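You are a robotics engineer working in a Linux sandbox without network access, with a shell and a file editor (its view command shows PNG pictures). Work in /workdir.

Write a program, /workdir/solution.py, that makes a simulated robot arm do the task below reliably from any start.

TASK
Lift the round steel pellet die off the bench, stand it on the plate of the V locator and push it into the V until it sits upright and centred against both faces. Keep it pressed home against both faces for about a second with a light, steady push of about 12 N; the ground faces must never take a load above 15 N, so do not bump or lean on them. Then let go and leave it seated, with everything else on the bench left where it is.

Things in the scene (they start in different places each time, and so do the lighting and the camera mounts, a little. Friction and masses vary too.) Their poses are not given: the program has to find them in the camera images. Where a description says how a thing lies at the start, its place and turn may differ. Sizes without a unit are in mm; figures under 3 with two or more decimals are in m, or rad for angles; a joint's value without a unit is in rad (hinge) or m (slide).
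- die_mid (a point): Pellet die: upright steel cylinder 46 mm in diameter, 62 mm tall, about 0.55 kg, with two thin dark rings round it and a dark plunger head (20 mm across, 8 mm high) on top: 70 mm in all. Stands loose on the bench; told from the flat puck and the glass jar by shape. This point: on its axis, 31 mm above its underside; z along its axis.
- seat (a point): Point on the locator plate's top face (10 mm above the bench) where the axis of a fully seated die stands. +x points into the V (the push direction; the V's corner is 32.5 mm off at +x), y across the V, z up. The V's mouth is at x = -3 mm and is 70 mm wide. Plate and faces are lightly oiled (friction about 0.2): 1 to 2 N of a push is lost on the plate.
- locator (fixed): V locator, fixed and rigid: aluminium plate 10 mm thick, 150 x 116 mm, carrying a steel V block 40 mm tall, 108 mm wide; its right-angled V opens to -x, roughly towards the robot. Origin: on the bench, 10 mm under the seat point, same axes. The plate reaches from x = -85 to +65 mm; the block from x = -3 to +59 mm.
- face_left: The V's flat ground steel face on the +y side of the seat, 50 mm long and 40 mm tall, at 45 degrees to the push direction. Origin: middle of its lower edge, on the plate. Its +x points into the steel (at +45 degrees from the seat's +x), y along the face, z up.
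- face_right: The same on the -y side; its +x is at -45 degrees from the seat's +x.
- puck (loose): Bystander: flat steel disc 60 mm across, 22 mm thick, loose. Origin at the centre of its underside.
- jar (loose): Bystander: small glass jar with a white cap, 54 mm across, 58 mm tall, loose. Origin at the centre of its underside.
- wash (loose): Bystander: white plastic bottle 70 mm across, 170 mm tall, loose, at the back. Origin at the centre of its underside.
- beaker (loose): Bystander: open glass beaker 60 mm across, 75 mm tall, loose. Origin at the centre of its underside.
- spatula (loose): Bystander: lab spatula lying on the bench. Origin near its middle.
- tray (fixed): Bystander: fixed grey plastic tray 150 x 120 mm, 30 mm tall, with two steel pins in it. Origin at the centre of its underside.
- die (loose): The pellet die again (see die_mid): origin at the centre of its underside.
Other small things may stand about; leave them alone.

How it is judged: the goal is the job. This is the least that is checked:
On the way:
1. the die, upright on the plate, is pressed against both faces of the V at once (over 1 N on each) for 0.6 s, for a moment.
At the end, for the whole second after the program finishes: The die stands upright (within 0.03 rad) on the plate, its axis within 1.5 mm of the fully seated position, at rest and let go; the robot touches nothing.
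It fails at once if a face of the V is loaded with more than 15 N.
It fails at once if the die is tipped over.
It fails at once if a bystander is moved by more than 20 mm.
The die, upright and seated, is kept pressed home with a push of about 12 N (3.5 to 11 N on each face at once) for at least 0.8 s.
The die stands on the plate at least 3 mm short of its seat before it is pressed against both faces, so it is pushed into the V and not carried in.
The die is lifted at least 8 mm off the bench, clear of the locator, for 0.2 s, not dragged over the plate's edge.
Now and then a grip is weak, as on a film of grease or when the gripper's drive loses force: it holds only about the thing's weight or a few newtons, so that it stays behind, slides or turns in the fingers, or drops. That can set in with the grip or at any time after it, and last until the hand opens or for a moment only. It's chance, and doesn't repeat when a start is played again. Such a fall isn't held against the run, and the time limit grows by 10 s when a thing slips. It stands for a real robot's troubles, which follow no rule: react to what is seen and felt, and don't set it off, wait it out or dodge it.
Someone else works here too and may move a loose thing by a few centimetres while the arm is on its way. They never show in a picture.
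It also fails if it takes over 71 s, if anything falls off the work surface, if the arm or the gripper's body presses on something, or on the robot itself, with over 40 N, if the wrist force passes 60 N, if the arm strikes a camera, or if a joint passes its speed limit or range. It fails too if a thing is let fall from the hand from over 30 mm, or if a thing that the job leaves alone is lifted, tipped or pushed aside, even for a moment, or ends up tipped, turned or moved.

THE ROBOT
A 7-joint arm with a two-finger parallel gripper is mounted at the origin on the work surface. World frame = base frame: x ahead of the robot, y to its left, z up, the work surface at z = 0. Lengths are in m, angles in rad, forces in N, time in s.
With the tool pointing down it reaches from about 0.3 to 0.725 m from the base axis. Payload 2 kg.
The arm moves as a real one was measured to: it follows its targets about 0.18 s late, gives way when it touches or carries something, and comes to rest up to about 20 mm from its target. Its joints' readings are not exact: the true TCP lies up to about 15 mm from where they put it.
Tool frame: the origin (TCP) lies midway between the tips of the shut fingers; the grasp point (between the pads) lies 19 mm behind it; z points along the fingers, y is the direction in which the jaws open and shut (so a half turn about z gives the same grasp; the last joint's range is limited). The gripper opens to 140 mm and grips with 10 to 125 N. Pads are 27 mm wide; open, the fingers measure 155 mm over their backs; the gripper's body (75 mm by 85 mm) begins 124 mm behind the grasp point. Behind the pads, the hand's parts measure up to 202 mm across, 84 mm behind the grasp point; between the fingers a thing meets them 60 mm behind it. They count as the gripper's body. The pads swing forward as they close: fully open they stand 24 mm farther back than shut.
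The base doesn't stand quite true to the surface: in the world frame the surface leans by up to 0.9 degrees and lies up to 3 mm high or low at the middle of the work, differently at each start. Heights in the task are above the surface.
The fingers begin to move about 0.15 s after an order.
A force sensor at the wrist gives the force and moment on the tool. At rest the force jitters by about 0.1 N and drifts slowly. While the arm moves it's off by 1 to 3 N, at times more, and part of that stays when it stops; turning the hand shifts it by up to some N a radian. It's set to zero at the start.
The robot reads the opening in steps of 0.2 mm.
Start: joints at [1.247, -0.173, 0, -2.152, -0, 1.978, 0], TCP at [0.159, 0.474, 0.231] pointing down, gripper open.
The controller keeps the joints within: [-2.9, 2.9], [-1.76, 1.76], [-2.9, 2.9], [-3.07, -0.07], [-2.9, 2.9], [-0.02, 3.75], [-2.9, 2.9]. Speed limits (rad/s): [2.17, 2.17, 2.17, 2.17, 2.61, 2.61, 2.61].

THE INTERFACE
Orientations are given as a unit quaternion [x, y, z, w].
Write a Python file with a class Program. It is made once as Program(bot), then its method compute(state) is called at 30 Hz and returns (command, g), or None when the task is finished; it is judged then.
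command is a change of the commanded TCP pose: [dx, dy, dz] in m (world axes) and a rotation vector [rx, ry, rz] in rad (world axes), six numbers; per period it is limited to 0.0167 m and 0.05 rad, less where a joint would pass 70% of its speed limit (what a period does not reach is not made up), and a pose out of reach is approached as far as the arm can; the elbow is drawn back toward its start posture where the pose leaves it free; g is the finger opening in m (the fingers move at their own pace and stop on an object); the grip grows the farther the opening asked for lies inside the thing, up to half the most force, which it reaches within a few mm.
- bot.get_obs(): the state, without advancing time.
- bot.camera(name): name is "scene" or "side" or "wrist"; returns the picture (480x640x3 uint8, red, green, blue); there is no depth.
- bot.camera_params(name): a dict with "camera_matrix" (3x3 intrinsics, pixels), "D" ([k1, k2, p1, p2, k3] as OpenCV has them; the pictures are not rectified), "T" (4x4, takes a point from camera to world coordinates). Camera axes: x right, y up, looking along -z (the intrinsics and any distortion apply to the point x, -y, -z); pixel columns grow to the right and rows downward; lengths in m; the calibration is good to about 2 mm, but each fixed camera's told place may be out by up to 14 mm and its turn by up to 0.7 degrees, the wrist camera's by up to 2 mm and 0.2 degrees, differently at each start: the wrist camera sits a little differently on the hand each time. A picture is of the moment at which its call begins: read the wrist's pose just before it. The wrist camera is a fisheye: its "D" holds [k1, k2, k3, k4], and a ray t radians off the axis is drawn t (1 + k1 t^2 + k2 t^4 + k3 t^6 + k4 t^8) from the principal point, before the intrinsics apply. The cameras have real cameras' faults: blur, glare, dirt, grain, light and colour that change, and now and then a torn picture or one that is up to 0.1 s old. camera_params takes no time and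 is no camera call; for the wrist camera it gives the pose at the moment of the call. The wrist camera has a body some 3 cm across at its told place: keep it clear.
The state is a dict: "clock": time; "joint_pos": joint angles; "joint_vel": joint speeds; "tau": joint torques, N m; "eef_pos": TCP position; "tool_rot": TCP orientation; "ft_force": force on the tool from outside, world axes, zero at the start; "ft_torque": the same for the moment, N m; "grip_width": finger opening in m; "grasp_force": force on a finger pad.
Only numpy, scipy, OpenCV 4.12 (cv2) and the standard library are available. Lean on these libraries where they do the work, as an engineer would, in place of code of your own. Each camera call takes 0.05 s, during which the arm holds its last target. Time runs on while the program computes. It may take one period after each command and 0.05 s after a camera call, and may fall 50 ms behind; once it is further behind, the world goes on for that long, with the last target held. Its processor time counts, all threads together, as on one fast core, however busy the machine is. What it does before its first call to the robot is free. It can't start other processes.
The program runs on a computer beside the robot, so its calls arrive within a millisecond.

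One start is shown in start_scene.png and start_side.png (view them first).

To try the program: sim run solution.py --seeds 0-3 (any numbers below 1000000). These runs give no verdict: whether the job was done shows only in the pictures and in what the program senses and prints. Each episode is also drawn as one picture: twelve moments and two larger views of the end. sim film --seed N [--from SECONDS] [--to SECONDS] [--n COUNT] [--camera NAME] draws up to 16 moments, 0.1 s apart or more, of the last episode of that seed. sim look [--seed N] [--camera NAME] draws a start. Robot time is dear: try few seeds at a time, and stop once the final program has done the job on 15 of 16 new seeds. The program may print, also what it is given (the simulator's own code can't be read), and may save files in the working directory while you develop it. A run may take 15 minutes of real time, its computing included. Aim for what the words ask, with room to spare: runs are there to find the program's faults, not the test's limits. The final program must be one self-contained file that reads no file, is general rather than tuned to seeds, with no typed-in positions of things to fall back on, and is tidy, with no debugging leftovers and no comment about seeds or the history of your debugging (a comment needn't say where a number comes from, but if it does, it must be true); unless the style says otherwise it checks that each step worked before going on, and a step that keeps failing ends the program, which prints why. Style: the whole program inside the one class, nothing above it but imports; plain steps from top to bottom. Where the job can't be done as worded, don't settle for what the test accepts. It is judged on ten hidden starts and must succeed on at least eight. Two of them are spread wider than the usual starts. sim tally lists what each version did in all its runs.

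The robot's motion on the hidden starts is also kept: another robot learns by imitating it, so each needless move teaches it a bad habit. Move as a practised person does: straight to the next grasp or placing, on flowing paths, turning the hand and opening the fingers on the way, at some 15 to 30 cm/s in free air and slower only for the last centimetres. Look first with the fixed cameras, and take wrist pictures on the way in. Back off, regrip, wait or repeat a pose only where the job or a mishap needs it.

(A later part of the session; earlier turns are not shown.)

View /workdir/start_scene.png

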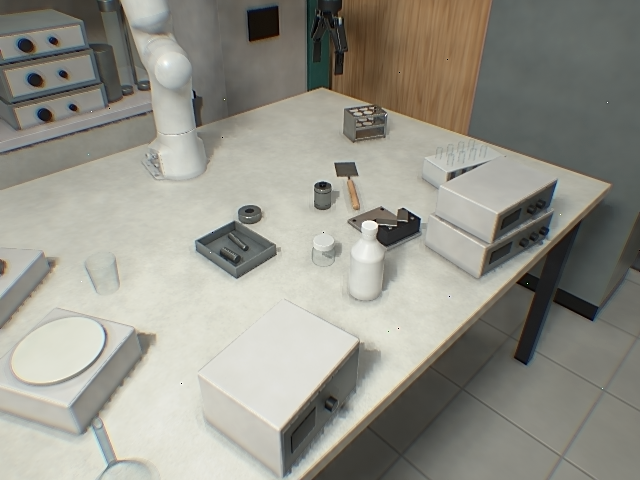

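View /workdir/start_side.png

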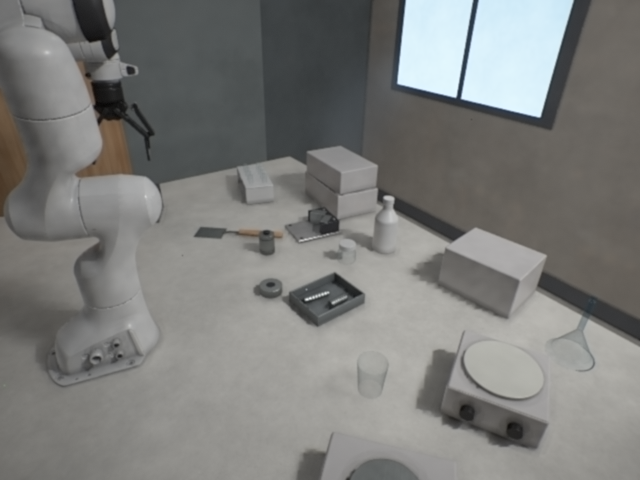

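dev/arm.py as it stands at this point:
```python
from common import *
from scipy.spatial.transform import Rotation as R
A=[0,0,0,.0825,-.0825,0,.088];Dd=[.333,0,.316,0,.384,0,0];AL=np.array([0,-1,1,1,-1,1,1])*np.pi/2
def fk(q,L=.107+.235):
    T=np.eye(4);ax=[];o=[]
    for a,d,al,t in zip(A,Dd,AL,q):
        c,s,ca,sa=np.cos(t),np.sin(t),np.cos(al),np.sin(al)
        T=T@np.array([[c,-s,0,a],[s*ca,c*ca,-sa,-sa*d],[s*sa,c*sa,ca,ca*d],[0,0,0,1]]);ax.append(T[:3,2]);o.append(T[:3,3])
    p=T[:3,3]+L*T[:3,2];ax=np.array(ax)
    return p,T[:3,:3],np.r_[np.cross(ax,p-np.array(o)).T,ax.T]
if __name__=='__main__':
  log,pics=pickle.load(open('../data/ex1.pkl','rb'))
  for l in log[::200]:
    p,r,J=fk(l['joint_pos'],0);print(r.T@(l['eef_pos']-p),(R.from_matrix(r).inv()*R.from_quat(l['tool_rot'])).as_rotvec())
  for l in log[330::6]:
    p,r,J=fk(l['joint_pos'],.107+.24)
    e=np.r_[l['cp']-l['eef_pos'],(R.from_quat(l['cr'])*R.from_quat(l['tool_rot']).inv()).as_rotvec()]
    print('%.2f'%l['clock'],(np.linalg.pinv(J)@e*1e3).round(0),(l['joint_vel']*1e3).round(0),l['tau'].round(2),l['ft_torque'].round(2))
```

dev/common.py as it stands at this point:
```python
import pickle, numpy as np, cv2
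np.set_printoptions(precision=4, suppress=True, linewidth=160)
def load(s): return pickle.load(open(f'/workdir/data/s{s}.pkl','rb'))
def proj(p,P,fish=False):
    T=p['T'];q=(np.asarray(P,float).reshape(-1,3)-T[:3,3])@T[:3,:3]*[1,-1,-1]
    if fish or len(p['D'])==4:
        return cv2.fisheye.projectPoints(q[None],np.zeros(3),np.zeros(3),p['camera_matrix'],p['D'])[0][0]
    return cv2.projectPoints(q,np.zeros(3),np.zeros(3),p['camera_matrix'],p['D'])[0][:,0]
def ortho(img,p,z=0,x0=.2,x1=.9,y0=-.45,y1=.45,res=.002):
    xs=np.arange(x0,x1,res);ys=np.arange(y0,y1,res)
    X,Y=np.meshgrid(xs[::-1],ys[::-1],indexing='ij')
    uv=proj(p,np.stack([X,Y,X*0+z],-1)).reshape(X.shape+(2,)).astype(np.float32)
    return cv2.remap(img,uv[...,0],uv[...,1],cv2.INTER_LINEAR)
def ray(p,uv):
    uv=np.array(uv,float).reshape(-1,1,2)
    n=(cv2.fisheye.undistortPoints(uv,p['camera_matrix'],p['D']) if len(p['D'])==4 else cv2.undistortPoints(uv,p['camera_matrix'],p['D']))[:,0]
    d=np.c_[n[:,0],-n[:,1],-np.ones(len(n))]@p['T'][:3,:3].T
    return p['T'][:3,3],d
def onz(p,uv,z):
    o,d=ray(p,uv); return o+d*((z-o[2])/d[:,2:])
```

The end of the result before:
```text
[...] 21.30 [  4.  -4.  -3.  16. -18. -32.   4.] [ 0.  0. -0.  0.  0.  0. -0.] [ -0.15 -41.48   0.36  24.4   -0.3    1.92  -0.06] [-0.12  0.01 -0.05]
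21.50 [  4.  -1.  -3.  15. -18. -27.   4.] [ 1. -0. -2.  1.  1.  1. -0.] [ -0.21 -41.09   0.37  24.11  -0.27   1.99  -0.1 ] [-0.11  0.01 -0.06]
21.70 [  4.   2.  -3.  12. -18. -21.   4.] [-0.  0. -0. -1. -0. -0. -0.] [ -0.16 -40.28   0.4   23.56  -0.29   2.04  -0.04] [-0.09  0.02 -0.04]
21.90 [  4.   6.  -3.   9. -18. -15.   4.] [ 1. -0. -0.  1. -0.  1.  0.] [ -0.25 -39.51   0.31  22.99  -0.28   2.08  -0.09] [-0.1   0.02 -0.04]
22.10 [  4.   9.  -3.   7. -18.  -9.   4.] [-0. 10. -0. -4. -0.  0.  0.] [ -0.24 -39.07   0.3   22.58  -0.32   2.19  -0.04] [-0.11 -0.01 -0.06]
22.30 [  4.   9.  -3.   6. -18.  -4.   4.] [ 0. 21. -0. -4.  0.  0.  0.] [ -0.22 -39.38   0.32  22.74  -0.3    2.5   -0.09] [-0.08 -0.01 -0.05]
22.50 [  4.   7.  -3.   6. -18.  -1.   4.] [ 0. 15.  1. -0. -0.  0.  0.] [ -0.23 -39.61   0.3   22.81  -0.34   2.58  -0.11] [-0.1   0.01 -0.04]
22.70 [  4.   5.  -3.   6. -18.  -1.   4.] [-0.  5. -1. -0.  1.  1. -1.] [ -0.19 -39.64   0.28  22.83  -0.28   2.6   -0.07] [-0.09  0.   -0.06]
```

```bash
cd /workdir/dev; cat > arm2.py <<'E'
from arm import *
log,pics=pickle.load(open('../data/ex1.pkl','rb'))
def dq(l):
    p,r,J=fk(l['joint_pos'],.3509)
    e=np.r_[l['cp']-l['eef_pos'],(R.from_quat(l['cr'])*R.from_quat(l['tool_rot']).inv()).as_rotvec()]
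    return np.linalg.pinv(J)@e
def at(t): return min(log,key=lambda l:abs(l['clock']-t))
Kq=np.diag([40,30,50,25,35,25,10.])
for a,b in((21.1,21.9),(17.4,18.0),(13.9,14.5),(19.3,19.9),(12.1,12.9),(15.7,16.7)):
    la,lb=at(a),at(b);d=dq(at(b-.04))-dq(la);J=fk(la['joint_pos'],.107)[2]
    print('meas',(lb['tau']-la['tau']).round(2))
    for k in(400,750): print(k,((Kq+J.T@np.diag([k]*3+[15]*3)@J)@d).round(2))
q=at(20)['joint_pos'];J=fk(q,.107)[2];Jt=fk(q,.3509)[2]
K=Kq+J.T@np.diag([400]*3+[15]*3)@J
C=Jt@np.linalg.inv(K)@Jt.T;print(C*1e3);print(np.linalg.inv(C).round(1))
E
python3 arm2.py
```

```text
meas [-0.05  2.05 -0.08 -1.42  0.05  0.14 -0.01]
400 [-0.    2.34  0.01 -1.65  0.01  0.16 -0.  ]
750 [-0.    4.1   0.01 -2.93  0.01 -0.1  -0.  ]
meas [-1.54  0.22 -1.43  0.55 -0.01  0.07 -0.15]
400 [-2.03  0.28 -1.86  0.66 -0.04  0.01 -0.13]
750 [-3.54  0.28 -3.3   0.97 -0.11  0.14 -0.13]
meas [-0.06 -0.63 -0.06 -1.65 -0.04 -0.05 -0.16]
400 [-0.62 -0.78 -0.58 -2.07 -0.11 -0.08 -0.11]
750 [-1.13 -0.77 -1.06 -3.   -0.14 -0.44 -0.11]
meas [ 1.08 -1.02  1.07  0.1  -0.06 -0.19  0.09]
400 [ 1.37 -1.48  1.23  0.29  0.01 -0.2   0.09]
750 [ 2.38 -2.44  2.19  0.72  0.06 -0.16  0.09]
meas [ 0.06  0.61  0.13  1.38 -0.14 -0.03  0.2 ]
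400 [ 0.38  0.62  0.24  1.56 -0.08  0.02  0.13]
750 [ 0.67  0.62  0.52  2.28 -0.07  0.29  0.13]
meas [ 1.    0.41  0.15  0.98  0.   -0.01  0.54]
400 [ 1.58  0.42  1.18  1.15 -0.01  0.01  0.5 ]
750 [2.83 0.39 2.38 1.69 0.06 0.21 0.5 ]
[[ 3.3411 -0.0729  0.7443 -1.312  -6.5868  0.0692]
 [-0.0729  3.2759 -0.3423  4.6726  1.311   0.3527]
 [ 0.7443 -0.3423  2.0219 -1.0889 -2.3848 -0.0233]
 [-1.312   4.6726 -1.0889 15.361   3.0368 -3.8226]
 [-6.5868  1.311  -2.3848  3.0368 19.7483  1.6189]
 [ 0.0692  0.3527 -0.0233 -3.8226  1.6189 42.284 ]]
[[ 977.9 -238.1   42.3   92.1  333.3   -4. ]
 [-238.1  615.5  -21.3 -195.8  -91.2  -19. ]
 [  42.3  -21.3  590.7   36.1   81.3    0.6]
 [  92.1 -195.8   36.1  132.9   26.6   12.5]
 [ 333.3  -91.2   81.3   26.6  173.9   -4. ]
 [  -4.   -19.     0.6   12.5   -4.    25.1]]
```

```bash
cd /workdir; cat > solution.py <<'E'
"""Stand the pellet die on the V locator, press it home with 12 N and leave it seated."""
from collections import deque
from types import SimpleNamespace

import cv2
import numpy as np
from scipy.interpolate import BSpline
from scipy.ndimage import maximum_filter
from scipy.optimize import least_squares
from scipy.spatial.transform import Rotation


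class Program:
    """Units are m, rad, N and s. A pose is [x, y, z, yaw] of a thing's underside."""

    # The job
    PLATE = 0.010          # the plate's top above the bench
    GRIP_HEIGHT = 0.045    # TCP above the die's underside: the pads stay above the 40 mm V block
    OPEN = 0.072           # finger opening round the 46 mm die
    SHUT = 0.030           # opening asked for to grip it firmly
    RUN_UP = 0.016         # the die is stood this far short of its seat
    SLIDE_SPEED = 0.014
    PUSH = 12.0
    PUSH_TIME = 1.2
    STAND = 6.5            # load kept between die and plate, a little over the die's weight
    WEIGHT = 5.4
    TRIES = 4

    # The arm: link table (a, d, alpha), and the springs by which it follows its target
    LINKS = ((0, 0.333, 0), (0, 0, -90), (0, 0.316, 90), (0.0825, 0, 90),
             (-0.0825, 0.384, -90), (0, 0, 90), (0.088, 0.107, 90))
    JOINT_SPRINGS = np.diag([40.0, 30, 50, 25, 35, 25, 10])
    FLANGE_SPRINGS = np.diag([400.0, 400, 400, 15, 15, 15])
    LAG = 0.2
    GAIN_P, GAIN_I, GAIN_FORCE = 1.0, 4.0, 3.0

    def __init__(self, bot):
        cv2.setNumThreads(1)
        self.bot = bot
        self.shapes = self.make_shapes()
        self.lens_maps = {}
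        self.steps = self.job()
        self.state = None

    def compute(self, state):
        self.sense(state)
        try:
            next(self.steps)
        except StopIteration:
            return None
        return self.servo(), self.opening

    # ------------------------------------------------------------------ the job
    # Each step is a generator that yields once a period and returns None, or what went wrong.

    def job(self):
        trouble = yield from self.survey()
        if trouble:
            print("Stopped:", trouble)
            return
        for attempt in range(self.TRIES):
            trouble = yield from self.grasp()
            if not trouble and not self.on_runway():
                trouble = (yield from self.carry()) or (yield from self.set_down())
            trouble = trouble or (yield from self.slide()) or (yield from self.press())
            yield from self.let_go()
            trouble = trouble or (yield from self.check_seated())
            if not trouble:
                print("Done: the die is seated.")
                return
            print(f"Try {attempt + 1}: {trouble}")
            if not (yield from self.find_die_again()):
                print("Stopped: no upright die to be seen.")
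                return
        print("Stopped: too many failed tries.")

    def survey(self):
        """Find the die, the locator and the taller bystanders with the fixed cameras."""
        for _ in range(self.TRIES):
            views = [self.look("scene"), self.look("side")]
            self.die, die_score = self.search_bench(views, "die")
            self.locator, locator_score = self.search_bench(views, "locator", [self.die])
            if die_score > 0.3 and locator_score > 0.2:
                self.bottle, _ = self.search_bench(views, "bottle")
                self.jar, jar_score = self.search_bench(views, "jar", [self.die, self.locator])
                self.jar_is_sure = jar_score > 0.2
                self.locator_fixes = []
                yield
                return None
            yield
        return "the fixed cameras do not show both the die and the locator"

    def grasp(self):
        """Swing over the die, sink round its top under the wrist camera's guidance, and grip."""
        self.opening = self.OPEN
        self.die_fixes = []
        yaw = self.clear_yaw(self.die)
        start = self.aim.copy()

        def over_die():
            end = self.die[:3] + [0, 0, 0.095]
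            rise = min(0.4 * np.linalg.norm((end - start)[:2]), 0.11)
            return [start, end + [0, 0, rise], end]

        for left in self.travel(over_die, 0.28, 0.07, yaw):
            if left < 0.2:
                self.watch_die()
            yield
        deadline = self.now + 2.5
        while not self.die_fixes or np.linalg.norm((self.die[:3] - self.tcp)[:2]) > 0.008:
            if self.now > deadline:
                return "could not line the hand up with the die"
            self.steer(self.die[:3] + [0, 0, 0.095])
            self.watch_die()
            yield
        deadline = self.now + 3.0
        while True:
            goal = self.die[:3] + [0, 0, self.GRIP_HEIGHT]
            miss = np.abs(goal - self.tcp)
            if miss[2] < 0.002 and miss[:2].max() < 0.003:
                break
            if self.now > deadline or self.force_jump() > 6:
                return "the fingers did not get down round the die"
            self.steer(goal)
            if miss[2] > 0.004:
                self.watch_die()
            yield
        self.hanging = self.mean_force() - [0, 0, self.WEIGHT]
        self.opening = self.SHUT
        deadline = self.now + 1.2
        while not (self.holding() and self.state["grasp_force"] > 35):
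            if self.now > deadline:
                return "no firm grip on the die"
            self.steer(goal)
            yield
        self.in_hand = self.turn.inv().apply(self.die[:3] - self.tcp) * [1, 0, 1]
        return None

    def carry(self):
        """Lift the die and bring it low over the plate, in front of the V."""
        start = self.aim.copy()
        route = self.plan_carry(start)
        lifted = False
        began = self.now
        for left in self.travel(route, 0.22, 0.03, self.clear_yaw(self.locator)):
            self.effort[2] = self.WEIGHT * min((self.now - began) / 0.25, 1)
            if not self.holding():
                return "the die slipped out of the fingers"
            if self.force_jump() > 12:
                return "the die struck something"
            if not lifted and self.tcp[2] > start[2] + 0.02:
                lifted = self.watch_hand()
            elif lifted and left < 0.14:
                self.watch_locator()
            yield
        return None

    def set_down(self):
        """Lower the die until the plate takes its weight."""
        deadline = self.now + 2.0
        while not self.locator_fixes:
            if self.now > deadline:
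                return "the wrist camera does not show the locator"
            self.watch_locator()
            yield
        self.hanging = self.mean_force()
        deadline = self.now + 3.0
        while self.felt()[2] < 2.5:
            goal = self.hand_at(-self.RUN_UP, -0.012)
            if self.now > deadline or not self.holding():
                return "the die did not come to stand on the plate"
            self.steer(goal, 0.025)
            if self.tcp[2] - goal[2] > 0.017:
                self.hanging = self.mean_force()
            yield
        return None

    def slide(self):
        """Slide the standing die along the plate until it meets the V."""
        self.comply([False, False, True])
        self.effort = np.array([0, 0, self.WEIGHT - self.STAND])
        self.wanted = np.array([0, 0, self.STAND])
        deadline = self.now + 6.0
        while self.felt()[0] > -4.0 or self.die_in_v()[0] < -0.006:
            if self.now > deadline or not self.holding() or self.die_in_v()[0] > 0.007:
                return "the die did not slide along with the fingers"
            if self.felt()[0] < -8.0:
                return "the die was stopped short of the V"
            self.steer(self.hand_at(0.015, 0), self.SLIDE_SPEED)
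            yield
        return None

    def press(self):
        """Build up the push, let the V centre the die, hold the push, and ease it off."""
        self.comply([True, True, True])
        push, held, deadline = -self.felt()[0], 0.0, self.now + 6.0
        while held < self.PUSH_TIME:
            push = min(push + 8.0 * self.dt, self.PUSH)
            self.push_with(push)
            along, across, _ = self.felt()
            steady = abs(along + self.PUSH) < 1.5 and abs(across) < 2.0
            held = held + self.dt if steady else 0.0
            if not self.holding() or self.die_in_v()[0] > 0.007:
                return "the fingers slid along the die"
            if self.now > deadline:
                return "the push did not settle"
            yield
        deadline = self.now + 1.5
        while self.felt()[0] < -2.5 and self.now < deadline:
            push = max(push - 20.0 * self.dt, 1.0)
            self.push_with(push)
            yield
        return None

    def let_go(self):
        """Open the fingers where they are and draw them up clear of the die."""
        self.comply([False, False, False])
        self.aim = self.tcp.copy()
        self.past_aims.clear()
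        self.speed = 0.0
        self.effort = np.zeros(3)
        self.opening = self.OPEN
        deadline = self.now + 1.0
        while self.state["grip_width"] < 0.06 and self.now < deadline:
            yield
        ends = [self.aim.copy(), self.aim + [0, 0, 0.065]]
        yield from self.travel(lambda: ends, 0.15, 0.0)

    def check_seated(self):
        """Measure die and locator in one wrist picture."""
        for _ in range(self.TRIES):
            view = self.look("wrist")
            die = self.locate(view, "die", self.locator + [0, 0, self.PLATE, 0], 0.012)
            if die is not None:
                self.hide_die(view, die[:3])
                locator = self.locate(view, "locator", self.locator, 0.006)
                if locator is not None:
                    off = self.local(locator, die[:3])
                    print("seat", off * 1e3)
                    if np.linalg.norm(off[:2]) < 0.003:
                        return None
            yield
        return "the die is not seen in its seat"

    def find_die_again(self):
        """After a mishap: look under the hand, then with the fixed cameras."""
        for _ in range(self.TRIES):
            die = self.locate(self.look("wrist"), "die", [*self.tcp[:2], self.die[2], 0], 0.1)
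            if die is None:
                die, score = self.search_bench([self.look("scene"), self.look("side")], "die")
                die = die if score > 0.3 else None
            yield
            if die is not None:
                self.die = die
                return True
        return False

    # ------------------------------------------------------------------ geometry and planning

    @staticmethod
    def heading(yaw):
        c, s = np.cos(yaw), np.sin(yaw)
        return np.array([[c, -s, 0], [s, c, 0], [0, 0, 1]])

    def local(self, pose, points):
        return (points - pose[:3]) @ self.heading(pose[3])

    def die_in_v(self):
        """The held die's underside in the locator's frame."""
        return self.local(self.locator, self.tcp + self.turn.apply(self.in_hand))

    def hand_at(self, x, lift):
        """Where the TCP is when the held die is at x on the V's centre line, lift above the plate."""
        die = self.locator[:3] + self.heading(self.locator[3]) @ [x, 0, self.PLATE + lift]
        return die - self.aim_turn.apply(self.in_hand)

    def on_runway(self):
        """Whether the gripped die already stands on the plate in front of the V."""
        x, y, _ = self.die_in_v()
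        return bool(self.locator_fixes) and -0.04 < x < 0.004 and abs(y) < 0.006

    def room_for_hand(self, points, yaw):
        """Least gap between the hand, with its TCP at the points, and the bottle or the jar."""
        gaps = []
        for thing, half_width, radius, top in ((self.bottle, 0.065, 0.05, 0.17), (self.jar, 0.035, 0.04, 0.07)):
            x, y, z = np.atleast_2d(self.local(np.r_[thing[:3], yaw], points)).T
            beside = np.hypot(x, np.maximum(np.abs(y) - half_width, 0)) - radius
            gaps.append(np.maximum(beside, z - top).min())
        return min(gaps)

    def clear_yaw(self, pose):
        """The hand's yaw nearest to the V's that leaves room for the fingers over the pose."""
        turns = sorted(np.linspace(-1.2, 1.2, 13), key=abs)
        tcp = pose[:3] + [0, 0, self.GRIP_HEIGHT]
        room = [min(self.room_for_hand(tcp, self.locator[3] + turn), 0.012) for turn in turns]
        return self.locator[3] + turns[int(np.argmax(room))]

    def plan_carry(self, start):
        """The shortest low route that keeps die and hand off the V block, the jar and the bottle."""
        def route(height, bow):
            top = self.hand_at(-self.RUN_UP - 0.03, height - self.PLATE)
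            up = np.r_[start[:2], top[2]]
            away = np.linalg.norm(top - up)
            side = bow * self.heading(self.locator[3])[:, 0]
            first = up + (top - up) * min(0.05 / away, 0.3) - 0.5 * side
            last = top + (up - top) * min(0.05 / away, 0.3) - side
            return [start, up, first, last, top, self.hand_at(-self.RUN_UP, 0.013)]

        def cost(choice):
            tcp = self.curve(route(*choice))
            die = tcp + self.aim_turn.apply(self.in_hand)
            x, y, z = self.local(self.locator, die).T
            block = np.maximum(np.hypot(np.maximum(-x, 0), np.maximum(np.abs(y) - 0.054, 0)) - 0.043, z - 0.065)
            jar = np.maximum(np.linalg.norm((die - self.jar[:3])[:, :2], axis=1) - 0.08, z - 0.073)
            gaps = (block[np.abs(y) > 0.015].min(initial=0), jar[10:].min(), self.room_for_hand(tcp, self.locator[3]))
            return np.linalg.norm(np.diff(tcp, axis=0), axis=1).sum() - 20 * sum(min(gap, 0) for gap in gaps)

        heights = (0.042, 0.06, 0.08) if self.jar_is_sure else (0.08,)
        best = min(((height, bow) for height in heights for bow in (0, 0.02, 0.04, 0.07, 0.1)), key=cost)
        return lambda: route(*best)

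    @staticmethod
    def curve(corners):
        """Points on the smooth path that starts and ends with the corners and rounds the others."""
        degree = min(2, len(corners) - 1)
        knots = np.r_[[0] * degree, np.linspace(0, 1, len(corners) - degree + 1), [1] * degree]
        return BSpline(knots, np.array(corners), degree)(np.linspace(0, 1, 81))

    # ------------------------------------------------------------------ moving and feeling

    def travel(self, route, top_speed, end_speed, yaw=None):
        """Lead the aim along a route whose corners may shift on the way; yields the distance left."""
        first_turn = self.aim_turn
        swing = np.zeros(3)
        if yaw is not None:
            swing = (Rotation.from_euler("xz", [np.pi, yaw]) * first_turn.inv()).as_rotvec()
        corners, done = np.array(route()), 0.0
        while done < 1:
            corners += (np.array(route()) - corners) * min(self.dt / 0.15, 1)
            path = self.curve(corners)
            run = np.r_[0, np.cumsum(np.linalg.norm(np.diff(path, axis=0), axis=1))]
            left = (1 - done) * run[-1]
            self.speed = min(self.speed + 0.5 * self.dt, top_speed, np.sqrt(end_speed ** 2 + 0.3 * left))
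            step = min(self.speed * self.dt / run[-1], 0.9 * self.dt / max(np.linalg.norm(swing), 1e-6))
            done = min(done + step, 1)
            self.aim = np.array([np.interp(done * run[-1], run, axis) for axis in path.T])
            share = min(done / 0.85, 1)
            self.aim_turn = Rotation.from_rotvec(swing * share ** 2 * (3 - 2 * share)) * first_turn
            yield left

    def steer(self, goal, top_speed=0.07):
        """Move the aim one period towards a near goal; sideways misses are made good first."""
        step = (goal - self.aim) * min(6 * self.dt, 1)
        frame = self.heading(self.locator[3])
        step = np.clip(step @ frame, -top_speed * self.dt, top_speed * self.dt) * ~self.soft
        self.aim = self.aim + frame @ step
        self.speed = 0.0

    def comply(self, soft):
        """Put the locator's axes marked in soft under force control, the others under position control."""
        self.soft = np.array(soft)

    def push_with(self, push):
        self.wanted[0] = -push
        self.effort[0] = push

    def sense(self, state):
        first = self.state is None
        self.dt = 1 / 30 if first else min(state["clock"] - self.now, 0.12)
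        self.state, self.now = state, state["clock"]
        self.tcp, self.turn = np.array(state["eef_pos"]), Rotation.from_quat(state["tool_rot"])
        if first:
            self.aim, self.aim_turn = self.tcp.copy(), self.turn         # where the hand should be
            self.target, self.target_turn = self.tcp.copy(), self.turn   # what the arm has been told
            self.past_aims, self.forces = deque(maxlen=15), deque(maxlen=10)
            self.soft = np.zeros(3, bool)
            self.wanted = np.zeros(3)    # force to be felt along the soft axes
            self.effort = np.zeros(3)    # force the hand is expected to exert, in the locator's axes
            self.trim = np.zeros(6)      # integral part of the wrench
            self.locator = np.zeros(4)
            self.opening, self.speed, self.last_look = state["grip_width"], 0.0, -1.0
        self.forces.append(np.array(state["ft_force"]))

    def mean_force(self):
        return np.mean(self.forces, axis=0)

    def force_jump(self):
        return np.linalg.norm(self.forces[-1] - self.forces[0])

    def felt(self):
        """Force of the locator on the held die, in the locator's axes."""
        return (np.mean(list(self.forces)[-2:], axis=0) - self.hanging) @ self.heading(self.locator[3])

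    def holding(self):
        return 0.04 < self.state["grip_width"] < 0.05

    def stiffness(self):
        """The arm's 6x6 stiffness at the TCP, in world axes."""
        frame, axes, origins = np.eye(4), [], []
        for (a, d, alpha), q in zip(self.LINKS, self.state["joint_pos"]):
            c, s, ca, sa = np.cos(q), np.sin(q), np.cos(np.radians(alpha)), np.sin(np.radians(alpha))
            frame = frame @ [[c, -s, 0, a], [s * ca, c * ca, -sa, -sa * d], [s * sa, c * sa, ca, ca * d], [0, 0, 0, 1]]
            axes.append(frame[:3, 2])
            origins.append(frame[:3, 3])
        flange, tcp = (np.c_[np.cross(axes, point - np.array(origins)), axes].T for point in (origins[-1], self.tcp))
        joints = self.JOINT_SPRINGS + flange.T @ self.FLANGE_SPRINGS @ flange
        return np.linalg.inv(tcp @ np.linalg.solve(joints, tcp.T))

    def servo(self):
        """Offset the arm's target from the aim so that its springs give the wrench that is needed."""
        frame = self.heading(self.locator[3])
        soft = frame @ np.diag(self.soft) @ frame.T
        firm = np.eye(6)
        firm[:3, :3] -= soft
        self.aim = self.aim + soft @ (self.tcp - self.aim) * min(self.dt / 0.15, 1)
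        self.past_aims.append(np.r_[self.now, self.aim, (self.aim_turn * self.turn.inv()).as_rotvec() * 0, self.aim_turn.as_quat()])
        past = np.array(self.past_aims)
        due = np.array([np.interp(self.now - self.LAG, past[:, 0], column) for column in past.T[1:]])
        miss = np.r_[due[:3] - self.tcp, (Rotation.from_quat(due[6:]) * self.turn.inv()).as_rotvec()]

        stiffness = self.stiffness()
        pull = firm @ stiffness @ firm @ miss
        self.trim += self.GAIN_I * pull * self.dt
        if self.soft.any():
            self.trim[:3] += self.GAIN_FORCE * soft @ frame @ (self.felt() - self.wanted) * self.dt
        self.trim = np.clip(self.trim, [-15] * 3 + [-5] * 3, [15] * 3 + [5] * 3)
        wrench = self.GAIN_P * pull + self.trim + np.r_[frame @ self.effort, 0, 0, 0]
        offset = np.linalg.solve(stiffness, wrench)

        move = self.aim + offset[:3] - self.target
        twist = (Rotation.from_rotvec(offset[3:]) * self.aim_turn * self.target_turn.inv()).as_rotvec()
        move *= 0.016 / max(np.linalg.norm(move), 0.016)
        twist *= 0.045 / max(np.linalg.norm(twist), 0.045)
        self.target = self.target + move
        self.target_turn = Rotation.from_rotvec(twist) * self.target_turn
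        return np.r_[move, twist]

    # ------------------------------------------------------------------ seeing

    def watch_die(self):
        """Now and then, update the die's pose from a wrist picture."""
        if self.now - self.last_look < 0.22:
            return
        die = self.locate(self.look("wrist"), "die", self.die, 0.06)
        if die is not None:
            self.die_fixes.append(die)
            self.die = np.median(self.die_fixes[-3:], axis=0)

    def watch_hand(self):
        """Measure how the die hangs in the fingers."""
        if self.now - self.last_look < 0.22:
            return False
        die = self.locate(self.look("wrist"), "die", np.r_[self.tcp + self.turn.apply(self.in_hand), 0], 0.009)
        print("hand", self.in_hand * 1e3, None if die is None else self.turn.inv().apply(die[:3] - self.tcp) * 1e3)
        return True

    def watch_locator(self):
        """Now and then, update the locator's pose from a wrist picture."""
        if self.now - self.last_look < 0.22:
            return
        view = self.look("wrist")
        self.hide_die(view, self.tcp + self.turn.apply(self.in_hand))
        locator = self.locate(view, "locator", self.locator, 0.012 if self.locator_fixes else 0.032)
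        if locator is not None:
            self.locator_fixes.append(locator)
            self.locator = np.median(self.locator_fixes[-3:], axis=0)

    @staticmethod
    def make_shapes():
        """Edge models, drawn in mm. A row is a point on an edge (3), the edge's direction (3), the side
        from which it shows (3, zero: any) and whether its left is the darker side (1, -1, 0: either)."""
        def line(start, end, count, dark=0, side=(0, 0)):
            start, end = np.array(start, float), np.array(end, float)
            points = start + (np.arange(count)[:, None] + 0.5) / count * (end - start)
            return np.c_[points, np.tile([*(end - start) / np.linalg.norm(end - start), *side, 0, dark], (count, 1))]

        def ring(radius, z, count, dark=0, side=0, centre=(0, 0)):
            angle = (np.arange(count) + 0.5) / count * 2 * np.pi
            c, s, zero = np.cos(angle), np.sin(angle), np.zeros(count)
            return np.c_[centre[0] + radius * c, centre[1] + radius * s, zero + z, -s, c, zero,
                         side * c, side * s, zero, zero + dark]

        def mirrored(*parts):
            half = np.vstack(parts)
            return np.r_[half, half * [1, -1, 1, -1, 1, -1, 1, -1, 1, 1]]

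        def flanks(r0, z0, r1, z1, count):
            return mirrored(line((0, r0, z0), (0, r1, z1), count))

        def locator(n):
            return mirrored(
                line((-85, 58, 9), (-85, 0, 9), 3 * n, 0, (1, 0)), line((-85, 58, 0), (-85, 0, 0), 3 * n, 0, (-1, 0)),
                line((-10, 58, 9), (-85, 58, 9), 4 * n, 0, (0, -1)), line((-10, 58, 0), (-85, 58, 0), 4 * n, 0, (0, 1)),
                ring(4.5, 10, 4 * n, 1, centre=(-70, 46)), ring(5.5, 52, 3 * n, -1, centre=(47, 36)),
                line((59, 0, 50), (59, 54, 50), 3 * n, 1, (-1, 0)), line((59, 0, 10), (59, 54, 10), 3 * n, 1, (1, 0)),
                line((59, 54, 50), (-3, 54, 50), 3 * n, 1, (0, -1)), line((59, 54, 10), (-3, 54, 10), 3 * n, 1, (0, 1)),
                line((-3, 54, 10), (-3, 35, 10), n, 1, (-1, 0)), line((-3, 54, 50), (-3, 35, 50), n, 1, (1, 0)),
                line((-3, 35, 50), (32.5, 0, 50), 2 * n), line((32.5, 0, 50), (50, 17.5, 50), n, -1),
                line((50, 17.5, 50), (14.5, 53, 50), 3 * n, -1), line((14.5, 53, 50), (-3, 35, 50), n, -1))

        shapes = {
            "die": [ring(23, 62, 14), ring(23, 0, 14, 0, 1), flanks(23, 4, 23, 58, 5), ring(10, 66, 10, 1)],
            "die, close": [ring(23, 61.5, 48), ring(23, 0, 48, 0, 1), ring(10, 69.5, 32, 1, -1), ring(10, 62, 32, 1, 1)],
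            "jar": [ring(24, 58, 12), ring(24, 47, 12, 0, 1), ring(26, 0, 10, 0, 1), flanks(27, 4, 27, 38, 4),
                    flanks(24, 48, 24, 58, 1)],
            "bottle": [ring(35, 0, 14, 0, 1), flanks(35, 5, 35, 110, 7), flanks(33, 120, 17, 142, 2),
                       flanks(17, 155, 17, 170, 1), ring(17, 170, 6)],
            "locator": [locator(1)],
            "locator, close": [locator(4)]}
        return {name: np.vstack(parts) * np.r_[[0.001] * 3, [1] * 7] for name, parts in shapes.items()}

    def look(self, name):
        """Take a picture, straighten it and work out its edges."""
        self.last_look = self.now
        camera = self.bot.camera_params(name)
        grey = cv2.cvtColor(self.bot.camera(name), cv2.COLOR_RGB2GRAY)
        matrix, lens = np.array(camera["camera_matrix"]), np.array(camera["D"])
        pinhole = matrix + [[0, 0, 80], [0, 0, 30], [0, 0, 0]] if name == "wrist" else matrix
        if name not in self.lens_maps:
            make, size = ((cv2.fisheye.initUndistortRectifyMap, (800, 540)) if name == "wrist"
                          else (cv2.initUndistortRectifyMap, (640, 480)))
            self.lens_maps[name] = make(matrix, lens, np.eye(3), pinhole, size, cv2.CV_16SC2)
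        grey = cv2.remap(grey.astype(np.float32), *self.lens_maps[name], cv2.INTER_LINEAR, borderMode=cv2.BORDER_REPLICATE)
        grey = cv2.GaussianBlur(grey, (0, 0), 1.5 if name == "wrist" else 1.0)
        dx, dy = cv2.Sobel(grey, -1, 1, 0, scale=1 / 8), cv2.Sobel(grey, -1, 0, 1, scale=1 / 8)
        scale = cv2.magnitude(dx, dy) + (0.015 if name == "wrist" else 0.03) * (grey + 8)
        view = SimpleNamespace(
            eye=np.array(camera["T"])[:3, 3], grey=grey,
            matrix=pinhole @ np.diag([1, -1, -1]) @ np.linalg.inv(camera["T"])[:3],
            slope=cv2.merge([dx, dy]),                  # for placing an edge exactly
            edges=cv2.merge([dx / scale, dy / scale]))  # length 0 to 1 in any light
        if name == "wrist":
            self.hide_fingers(view)
        return view

    @staticmethod
    def pixels(view, points):
        seen = points @ view.matrix[:, :3].T + view.matrix[:, 3]
        return seen[..., :2] / seen[..., 2:]

    def hide(self, view, points):
        """Blank what lies behind the convex hull of the points."""
        hull = cv2.convexHull(self.pixels(view, points).round().astype(np.int32))
        for layer in (view.slope, view.edges):
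            cv2.fillConvexPoly(layer, hull, (0, 0))

    def hide_die(self, view, underside):
        self.hide(view, self.shapes["die, close"][:, :3] * 1.12 + underside - [0, 0, 0.003])

    def hide_fingers(self, view):
        """Blank pads, links and body: (half thickness, inner y, outer y, depth behind the TCP) in mm."""
        half = self.state["grip_width"] * 500
        pad = [(16, half - 2, half + 10, -1), (16, half - 2, half + 10, 70)]
        link = [(21, half - 4, half + 36, 62), (21, 2, 0.5 * half + 58, 125)]
        body = [(42, -60, 60, 138), (42, -60, 60, 170)]
        for part in (pad, link, body):
            corners = np.array([(x, y, -depth) for thick, *ys, depth in part for x in (-thick, thick) for y in ys])
            for side in (1, -1):
                self.hide(view, self.tcp + self.turn.apply(corners * [0.001, 0.001 * side, 0.001]))

    def facing(self, view, name, pose):
        """The edges of a shape that show from the camera, turned into world axes.
        A round thing is turned to face the camera, so that its flanks are its outline."""
        sight = view.eye - pose[:3]
        frame = self.heading(pose[3] if name.startswith("locator") else np.arctan2(sight[1], sight[0]))
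        rows = self.shapes[name]
        rows = rows[np.sum((sight @ frame - rows[:, :3]) * rows[:, 6:9], axis=1) >= 0]
        return rows[:, :3] @ frame.T, rows[:, 3:6] @ frame.T, rows[:, 9]

    def match(self, view, name, places, yaw):
        """How well, from 0 to 1, the picture's edges follow the shape put at each of the nearby places."""
        middle = places.mean(axis=0)
        points, directions, dark = self.facing(view, name, np.r_[middle, yaw])
        along = self.pixels(view, middle + points + 0.001 * directions) - self.pixels(view, middle + points)
        along = (along / np.linalg.norm(along, axis=1, keepdims=True)).astype(np.float32)
        base = (places @ view.matrix[:, :3].T + view.matrix[:, 3]).astype(np.float32)
        shape = (points @ view.matrix[:, :3].T).astype(np.float32)
        u, v, w = (base[:, i, None] + shape[:, i] for i in range(3))
        dx, dy = cv2.split(cv2.remap(view.edges, u / w, v / w, cv2.INTER_LINEAR))
        across = dy * along[:, 0] - dx * along[:, 1]
        across = np.where(dark == 0, np.abs(across), across * dark.astype(np.float32))
        return (across - np.abs(dx * along[:, 0] + dy * along[:, 1])).mean(axis=1)

    def search_bench(self, views, name, taken=()):
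        """Best pose of a shape anywhere within reach, and its score. The cameras' calibrations
        disagree, so each may put the shape a little way from where the other does."""
        step, yaws = (0.006, np.linspace(-0.75, 0.75, 11)) if name == "locator" else (0.004, [0.0])
        grid = np.dstack(np.meshgrid(np.arange(0.28, 0.9, step), np.arange(-0.46, 0.46, step), [0.0], indexing="ij"))
        scores = np.zeros((len(views), *grid.shape[:2], len(yaws)), np.float32)
        tile = int(0.16 / step)
        for view, score in zip(views, scores):
            for i in range(0, grid.shape[0], tile):
                for j in range(0, grid.shape[1], tile):
                    places = grid[i:i + tile, j:j + tile]
                    for k, yaw in enumerate(yaws):
                        found = self.match(view, name, places.reshape(-1, 3), yaw)
                        score[i:i + tile, j:j + tile, k] = found.reshape(places.shape[:2])
        for pose in taken:
            scores[:, np.linalg.norm(grid - pose[:3], axis=2) < 0.05] = 0
        slack = round(0.012 / step)
        agreed = maximum_filter(scores, (1, 2 * slack + 1, 2 * slack + 1, 1)).mean(axis=0)
        i, j, k = np.unravel_index(agreed.argmax(), agreed.shape)
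        near = np.s_[max(i - slack, 0):i + slack + 1, max(j - slack, 0):j + slack + 1]
        peaks = [score[near][..., k] for score in scores]
        places = [grid[near].reshape(-1, 3)[peak.argmax()] for peak in peaks]
        weights = [max(peak.max(), 0.01) ** 2 for peak in peaks]
        self.dbg = (agreed, grid, i, j)
        return np.r_[np.average(places, axis=0, weights=weights), yaws[k]], agreed.max()

    def locate(self, view, name, guess, reach):
        """A thing's pose in a wrist picture, within reach of the guess; None if it is not clearly seen."""
        is_locator = name == "locator"
        span = np.arange(-reach, reach + 0.001, 0.003)
        places = np.stack(np.meshgrid(span, span, [-0.01, 0, 0.01]), axis=-1).reshape(-1, 3) + guess[:3]
        yaws = guess[3] + (np.linspace(-4, 4, 5) * reach if is_locator else np.zeros(1))
        scores = np.array([self.match(view, name, places, yaw) for yaw in yaws])
        k, i = np.unravel_index(scores.argmax(), scores.shape)
        pose = np.r_[places[i], yaws[k]]
        for window in (6, 4, 3):
            pose, share = self.fit(view, name + ", close", pose, window)
        self.dbg = (pose, share, scores.max())
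        return pose if share > 0.4 and scores.max() > 0.2 else None

    def fit(self, view, name, pose, window):
        """Fit a shape to the strongest edges within a window of pixels; also the share of it that fits."""
        points, directions, dark = self.facing(view, name, pose)
        at = self.pixels(view, pose[:3] + points)
        along = self.pixels(view, pose[:3] + points + 0.001 * directions) - at
        normal = along[:, ::-1] * [-1, 1] / np.linalg.norm(along, axis=1, keepdims=True)
        offsets = np.arange(-window, window + 0.1, 0.25)
        probes = (at[:, None] + offsets[:, None] * normal[:, None]).astype(np.float32)
        slope, edge = (np.einsum("ijk,ik->ij", cv2.remap(layer, probes, None, cv2.INTER_CUBIC), normal)
                       for layer in (view.slope, view.edges))
        slope = np.where(dark[:, None] == 0, np.abs(slope), slope * dark[:, None])
        peak = slope.argmax(axis=1)
        weight = np.abs(edge[np.arange(len(peak)), peak])
        used = (peak > 0) & (peak < len(offsets) - 1) & (weight > 0.3) & (slope != 0).all(axis=1) & (slope.max(axis=1) > 0)
        if used.sum() < 20:
            return pose, 0.0
        found = (at + offsets[peak, None] * normal)[used]

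        def misses(change):
            moved = points[used] @ self.heading(0.01 * change[3]).T if name.startswith("locator") else points[used]
            miss = np.sum((self.pixels(view, pose[:3] + 0.001 * change[:3] + moved) - found) * normal[used], axis=1)
            return np.r_[miss * weight[used], 0.03 * change]

        best = least_squares(misses, np.zeros(4), loss="cauchy", f_scale=window / 6, max_nfev=8)
        return pose + best.x * [0.001, 0.001, 0.001, 0.01], np.sum(np.abs(best.fun[:-4]) < 0.8) / len(points)
E
cat > dev/off.py <<'E'
import sys,time;sys.path.insert(0,'/workdir')
from common import *
from solution import Program
class Bot:
    def camera_params(s,n): return s.d[n+'_p']
    def camera(s,n): return s.d[n][0]
def mk(state):
    b=Bot();P=Program(b);P.sense(state);return P,b
def draw(P,im,v,name,pose,col,k=2,r=1):
    pts,_,_=P.facing(v,name,np.array(pose))
    for z in P.pixels(v,pts+pose[:3]): cv2.circle(im,(int((z[0]+.5)*k),int((z[1]+.5)*k)),r,col,-1)
if __name__=='__main__':
  tiles=[]
  for s in range(24):
    d=load(s);P,b=mk(d['state']);b.d=d
    vs=[P.look('scene'),P.look('side')]
    ims=[cv2.resize(cv2.cvtColor(v.grey.astype(np.uint8),cv2.COLOR_GRAY2BGR),None,fx=2,fy=2) for v in vs]
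    txt=f'{s:2d}';res={}
    for nm,tk,col in(('die',[],(0,0,255)),('locator',['die'],(0,255,255)),('bottle',[],(255,0,255)),('jar',['die','locator'],(0,200,0))):
        t=time.process_time();pose,sc=P.search_bench(vs,nm,[res[k] for k in tk]);t=time.process_time()-t;res[nm]=pose
        a,g,i,j=P.dbg;sec=a[np.linalg.norm(g-g[i,j],axis=2)>.06].max()
        txt+=f' |{nm[:3]} {sc:.2f}/{sec:.2f} {pose[0]:.2f} {pose[1]:5.2f} {t:.2f}s'
        for im,v in zip(ims,vs): draw(P,im,v,nm,pose,col)
    print(txt,'yaw %.2f'%res['locator'][3],'d-jar %.3f d-bot %.3f'%(np.linalg.norm(res['die']-res['jar']),np.linalg.norm(res['die']-res['bottle'])))
    tiles.append(cv2.resize(np.hstack([ims[0][300:700,300:900],ims[1][340:740,440:940]]),None,fx=.6,fy=.6,interpolation=cv2.INTER_AREA))
  cv2.imwrite(f'../m0.png',np.vstack([np.hstack(tiles[3*i:3*i+3]) for i in range(8)]))
E
cd dev; python3 off.py
```

View /workdir/m0.png

```text
 0 |die 0.48/0.25 0.48  0.02 0.13s |loc 0.24/0.03 0.56 -0.32 0.81s |bot 0.43/0.25 0.74  0.03 0.10s |jar 0.34/0.25 0.56  0.06 0.10s yaw -0.45 d-jar 0.089 d-bot 0.263
 1 |die 0.49/0.25 0.52  0.07 0.10s |loc 0.35/0.09 0.61 -0.25 0.77s |bot 0.41/0.20 0.80 -0.05 0.09s |jar 0.35/0.27 0.52 -0.11 0.09s yaw 0.15 d-jar 0.182 d-bot 0.311
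 2 |die 0.50/0.23 0.44  0.03 0.12s |loc 0.41/0.08 0.55 -0.12 0.78s |bot 0.50/0.20 0.75 -0.02 0.10s |jar 0.35/0.30 0.59 -0.00 0.11s yaw -0.30 d-jar 0.154 d-bot 0.312
 3 |die 0.53/0.22 0.57  0.01 0.11s |loc 0.51/0.06 0.59 -0.21 0.90s |bot 0.48/0.21 0.77  0.04 0.10s |jar 0.35/0.30 0.49  0.02 0.10s yaw -0.30 d-jar 0.084 d-bot 0.202
 4 |die 0.43/0.22 0.68  0.09 0.11s |loc 0.30/0.06 0.61 -0.15 0.93s |bot 0.48/0.20 0.78  0.02 0.13s |jar 0.33/0.29 0.42 -0.07 0.14s yaw -0.30 d-jar 0.304 d-bot 0.120
 5 |die 0.61/0.24 0.53 -0.11 0.16s |loc 0.47/0.05 0.59 -0.31 1.05s |bot 0.50/0.24 0.74 -0.03 0.12s |jar 0.29/0.27 0.57  0.01 0.12s yaw 0.15 d-jar 0.130 d-bot 0.231
 6 |die 0.51/0.25 0.55 -0.14 0.14s |loc 0.34/0.06 0.62 -0.30 1.04s |bot 0.37/0.22 0.79 -0.00 0.09s |jar 0.33/0.27 0.59  0.02 0.09s yaw -0.15 d-jar 0.168 d-bot 0.271
 7 |die 0.57/0.24 0.59  0.01 0.11s |loc 0.29/0.08 0.53  0.29 0.75s |bot 0.48/0.24 0.75 -0.02 0.09s |jar 0.25/0.24 0.37 -0.39 0.09s yaw -0.30 d-jar 0.452 d-bot 0.165
 8 |die 0.39/0.20 0.46  0.10 0.10s |loc 0.26/0.07 0.63 -0.31 0.83s |bot 0.31/0.23 0.78  0.06 0.10s |jar 0.24/0.23 0.34 -0.38 0.11s yaw 0.15 d-jar 0.497 d-bot 0.322
 9 |die 0.53/0.21 0.46  0.03 0.12s |loc 0.25/0.06 0.52  0.31 0.92s |bot 0.53/0.21 0.71 -0.03 0.09s |jar 0.27/0.27 0.56  0.27 0.09s yaw 0.15 d-jar 0.260 d-bot 0.256
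10 |die 0.53/0.23 0.49 -0.01 0.11s |loc 0.34/0.04 0.68 -0.11 0.84s |bot 0.50/0.21 0.78  0.03 0.09s |jar 0.35/0.27 0.45 -0.09 0.10s yaw -0.30 d-jar 0.087 d-bot 0.294
11 |die 0.52/0.25 0.53  0.11 0.11s |loc 0.53/0.05 0.48 -0.27 0.84s |bot 0.33/0.21 0.72 -0.05 0.10s |jar 0.27/0.27 0.43 -0.12 0.09s yaw 0.30 d-jar 0.254 d-bot 0.258
12 |die 0.44/0.20 0.47 -0.07 0.13s |loc 0.15/0.05 0.65  0.22 0.83s |bot 0.35/0.17 0.71  0.03 0.11s |jar 0.27/0.24 0.67 -0.01 0.15s yaw -0.30 d-jar 0.208 d-bot 0.260
13 |die 0.56/0.23 0.62  0.08 0.12s |loc 0.41/0.07 0.59  0.27 0.76s |bot 0.47/0.20 0.81  0.07 0.09s |jar 0.30/0.28 0.44  0.02 0.10s yaw 0.00 d-jar 0.191 d-bot 0.184
14 |die 0.56/0.21 0.63 -0.04 0.11s |loc 0.33/0.08 0.51  0.30 0.95s |bot 0.40/0.19 0.73 -0.01 0.10s |jar 0.28/0.24 0.34 -0.38 0.15s yaw 0.15 d-jar 0.445 d-bot 0.099
15 |die 0.54/0.19 0.52  0.05 0.17s |loc 0.27/0.07 0.67 -0.13 1.03s |bot 0.38/0.25 0.71 -0.01 0.12s |jar 0.27/0.25 0.35 -0.36 0.12s yaw -0.45 d-jar 0.441 d-bot 0.206
16 |die 0.57/0.27 0.45 -0.01 0.11s |loc 0.29/0.07 0.65  0.17 0.97s |bot 0.41/0.19 0.79  0.06 0.09s |jar 0.28/0.26 0.67  0.12 0.09s yaw -0.15 d-jar 0.257 d-bot 0.352
17 |die 0.50/0.24 0.47  0.08 0.10s |loc 0.34/0.11 0.60 -0.17 0.78s |bot 0.54/0.25 0.78  0.02 0.09s |jar 0.30/0.25 0.55 -0.02 0.09s yaw -0.15 d-jar 0.137 d-bot 0.316
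18 |die 0.43/0.22 0.52  0.05 0.16s |loc 0.40/0.07 0.55  0.19 1.17s |bot 0.34/0.20 0.80  0.02 0.11s |jar 0.27/0.22 0.37 -0.33 0.10s yaw -0.30 d-jar 0.402 d-bot 0.283
19 |die 0.54/0.23 0.54 -0.05 0.14s |loc 0.38/0.04 0.51 -0.18 0.84s |bot 0.44/0.22 0.72 -0.03 0.14s |jar 0.33/0.30 0.61 -0.02 0.11s yaw -0.30 d-jar 0.080 d-bot 0.181
20 |die 0.56/0.21 0.56  0.02 0.13s |loc 0.42/0.08 0.55  0.21 0.96s |bot 0.39/0.19 0.78 -0.02 0.09s |jar 0.32/0.25 0.63 -0.03 0.11s yaw 0.00 d-jar 0.083 d-bot 0.218
21 |die 0.44/0.20 0.45  0.05 0.11s |loc 0.33/0.07 0.49 -0.20 0.77s |bot 0.47/0.31 0.76 -0.06 0.09s |jar 0.30/0.26 0.34  0.04 0.10s yaw -0.30 d-jar 0.117 d-bot 0.327
22 |die 0.47/0.26 0.50  0.04 0.11s |loc 0.29/0.07 0.55  0.26 0.79s |bot 0.47/0.26 0.74  0.02 0.10s |jar 0.31/0.27 0.56 -0.06 0.10s yaw -0.30 d-jar 0.112 d-bot 0.241
23 |die 0.50/0.23 0.53  0.15 0.11s |loc 0.41/0.07 0.49 -0.26 0.82s |bot 0.51/0.18 0.78  0.05 0.10s |jar 0.30/0.30 0.55  0.01 0.09s yaw -0.15 d-jar 0.142 d-bot 0.260
```

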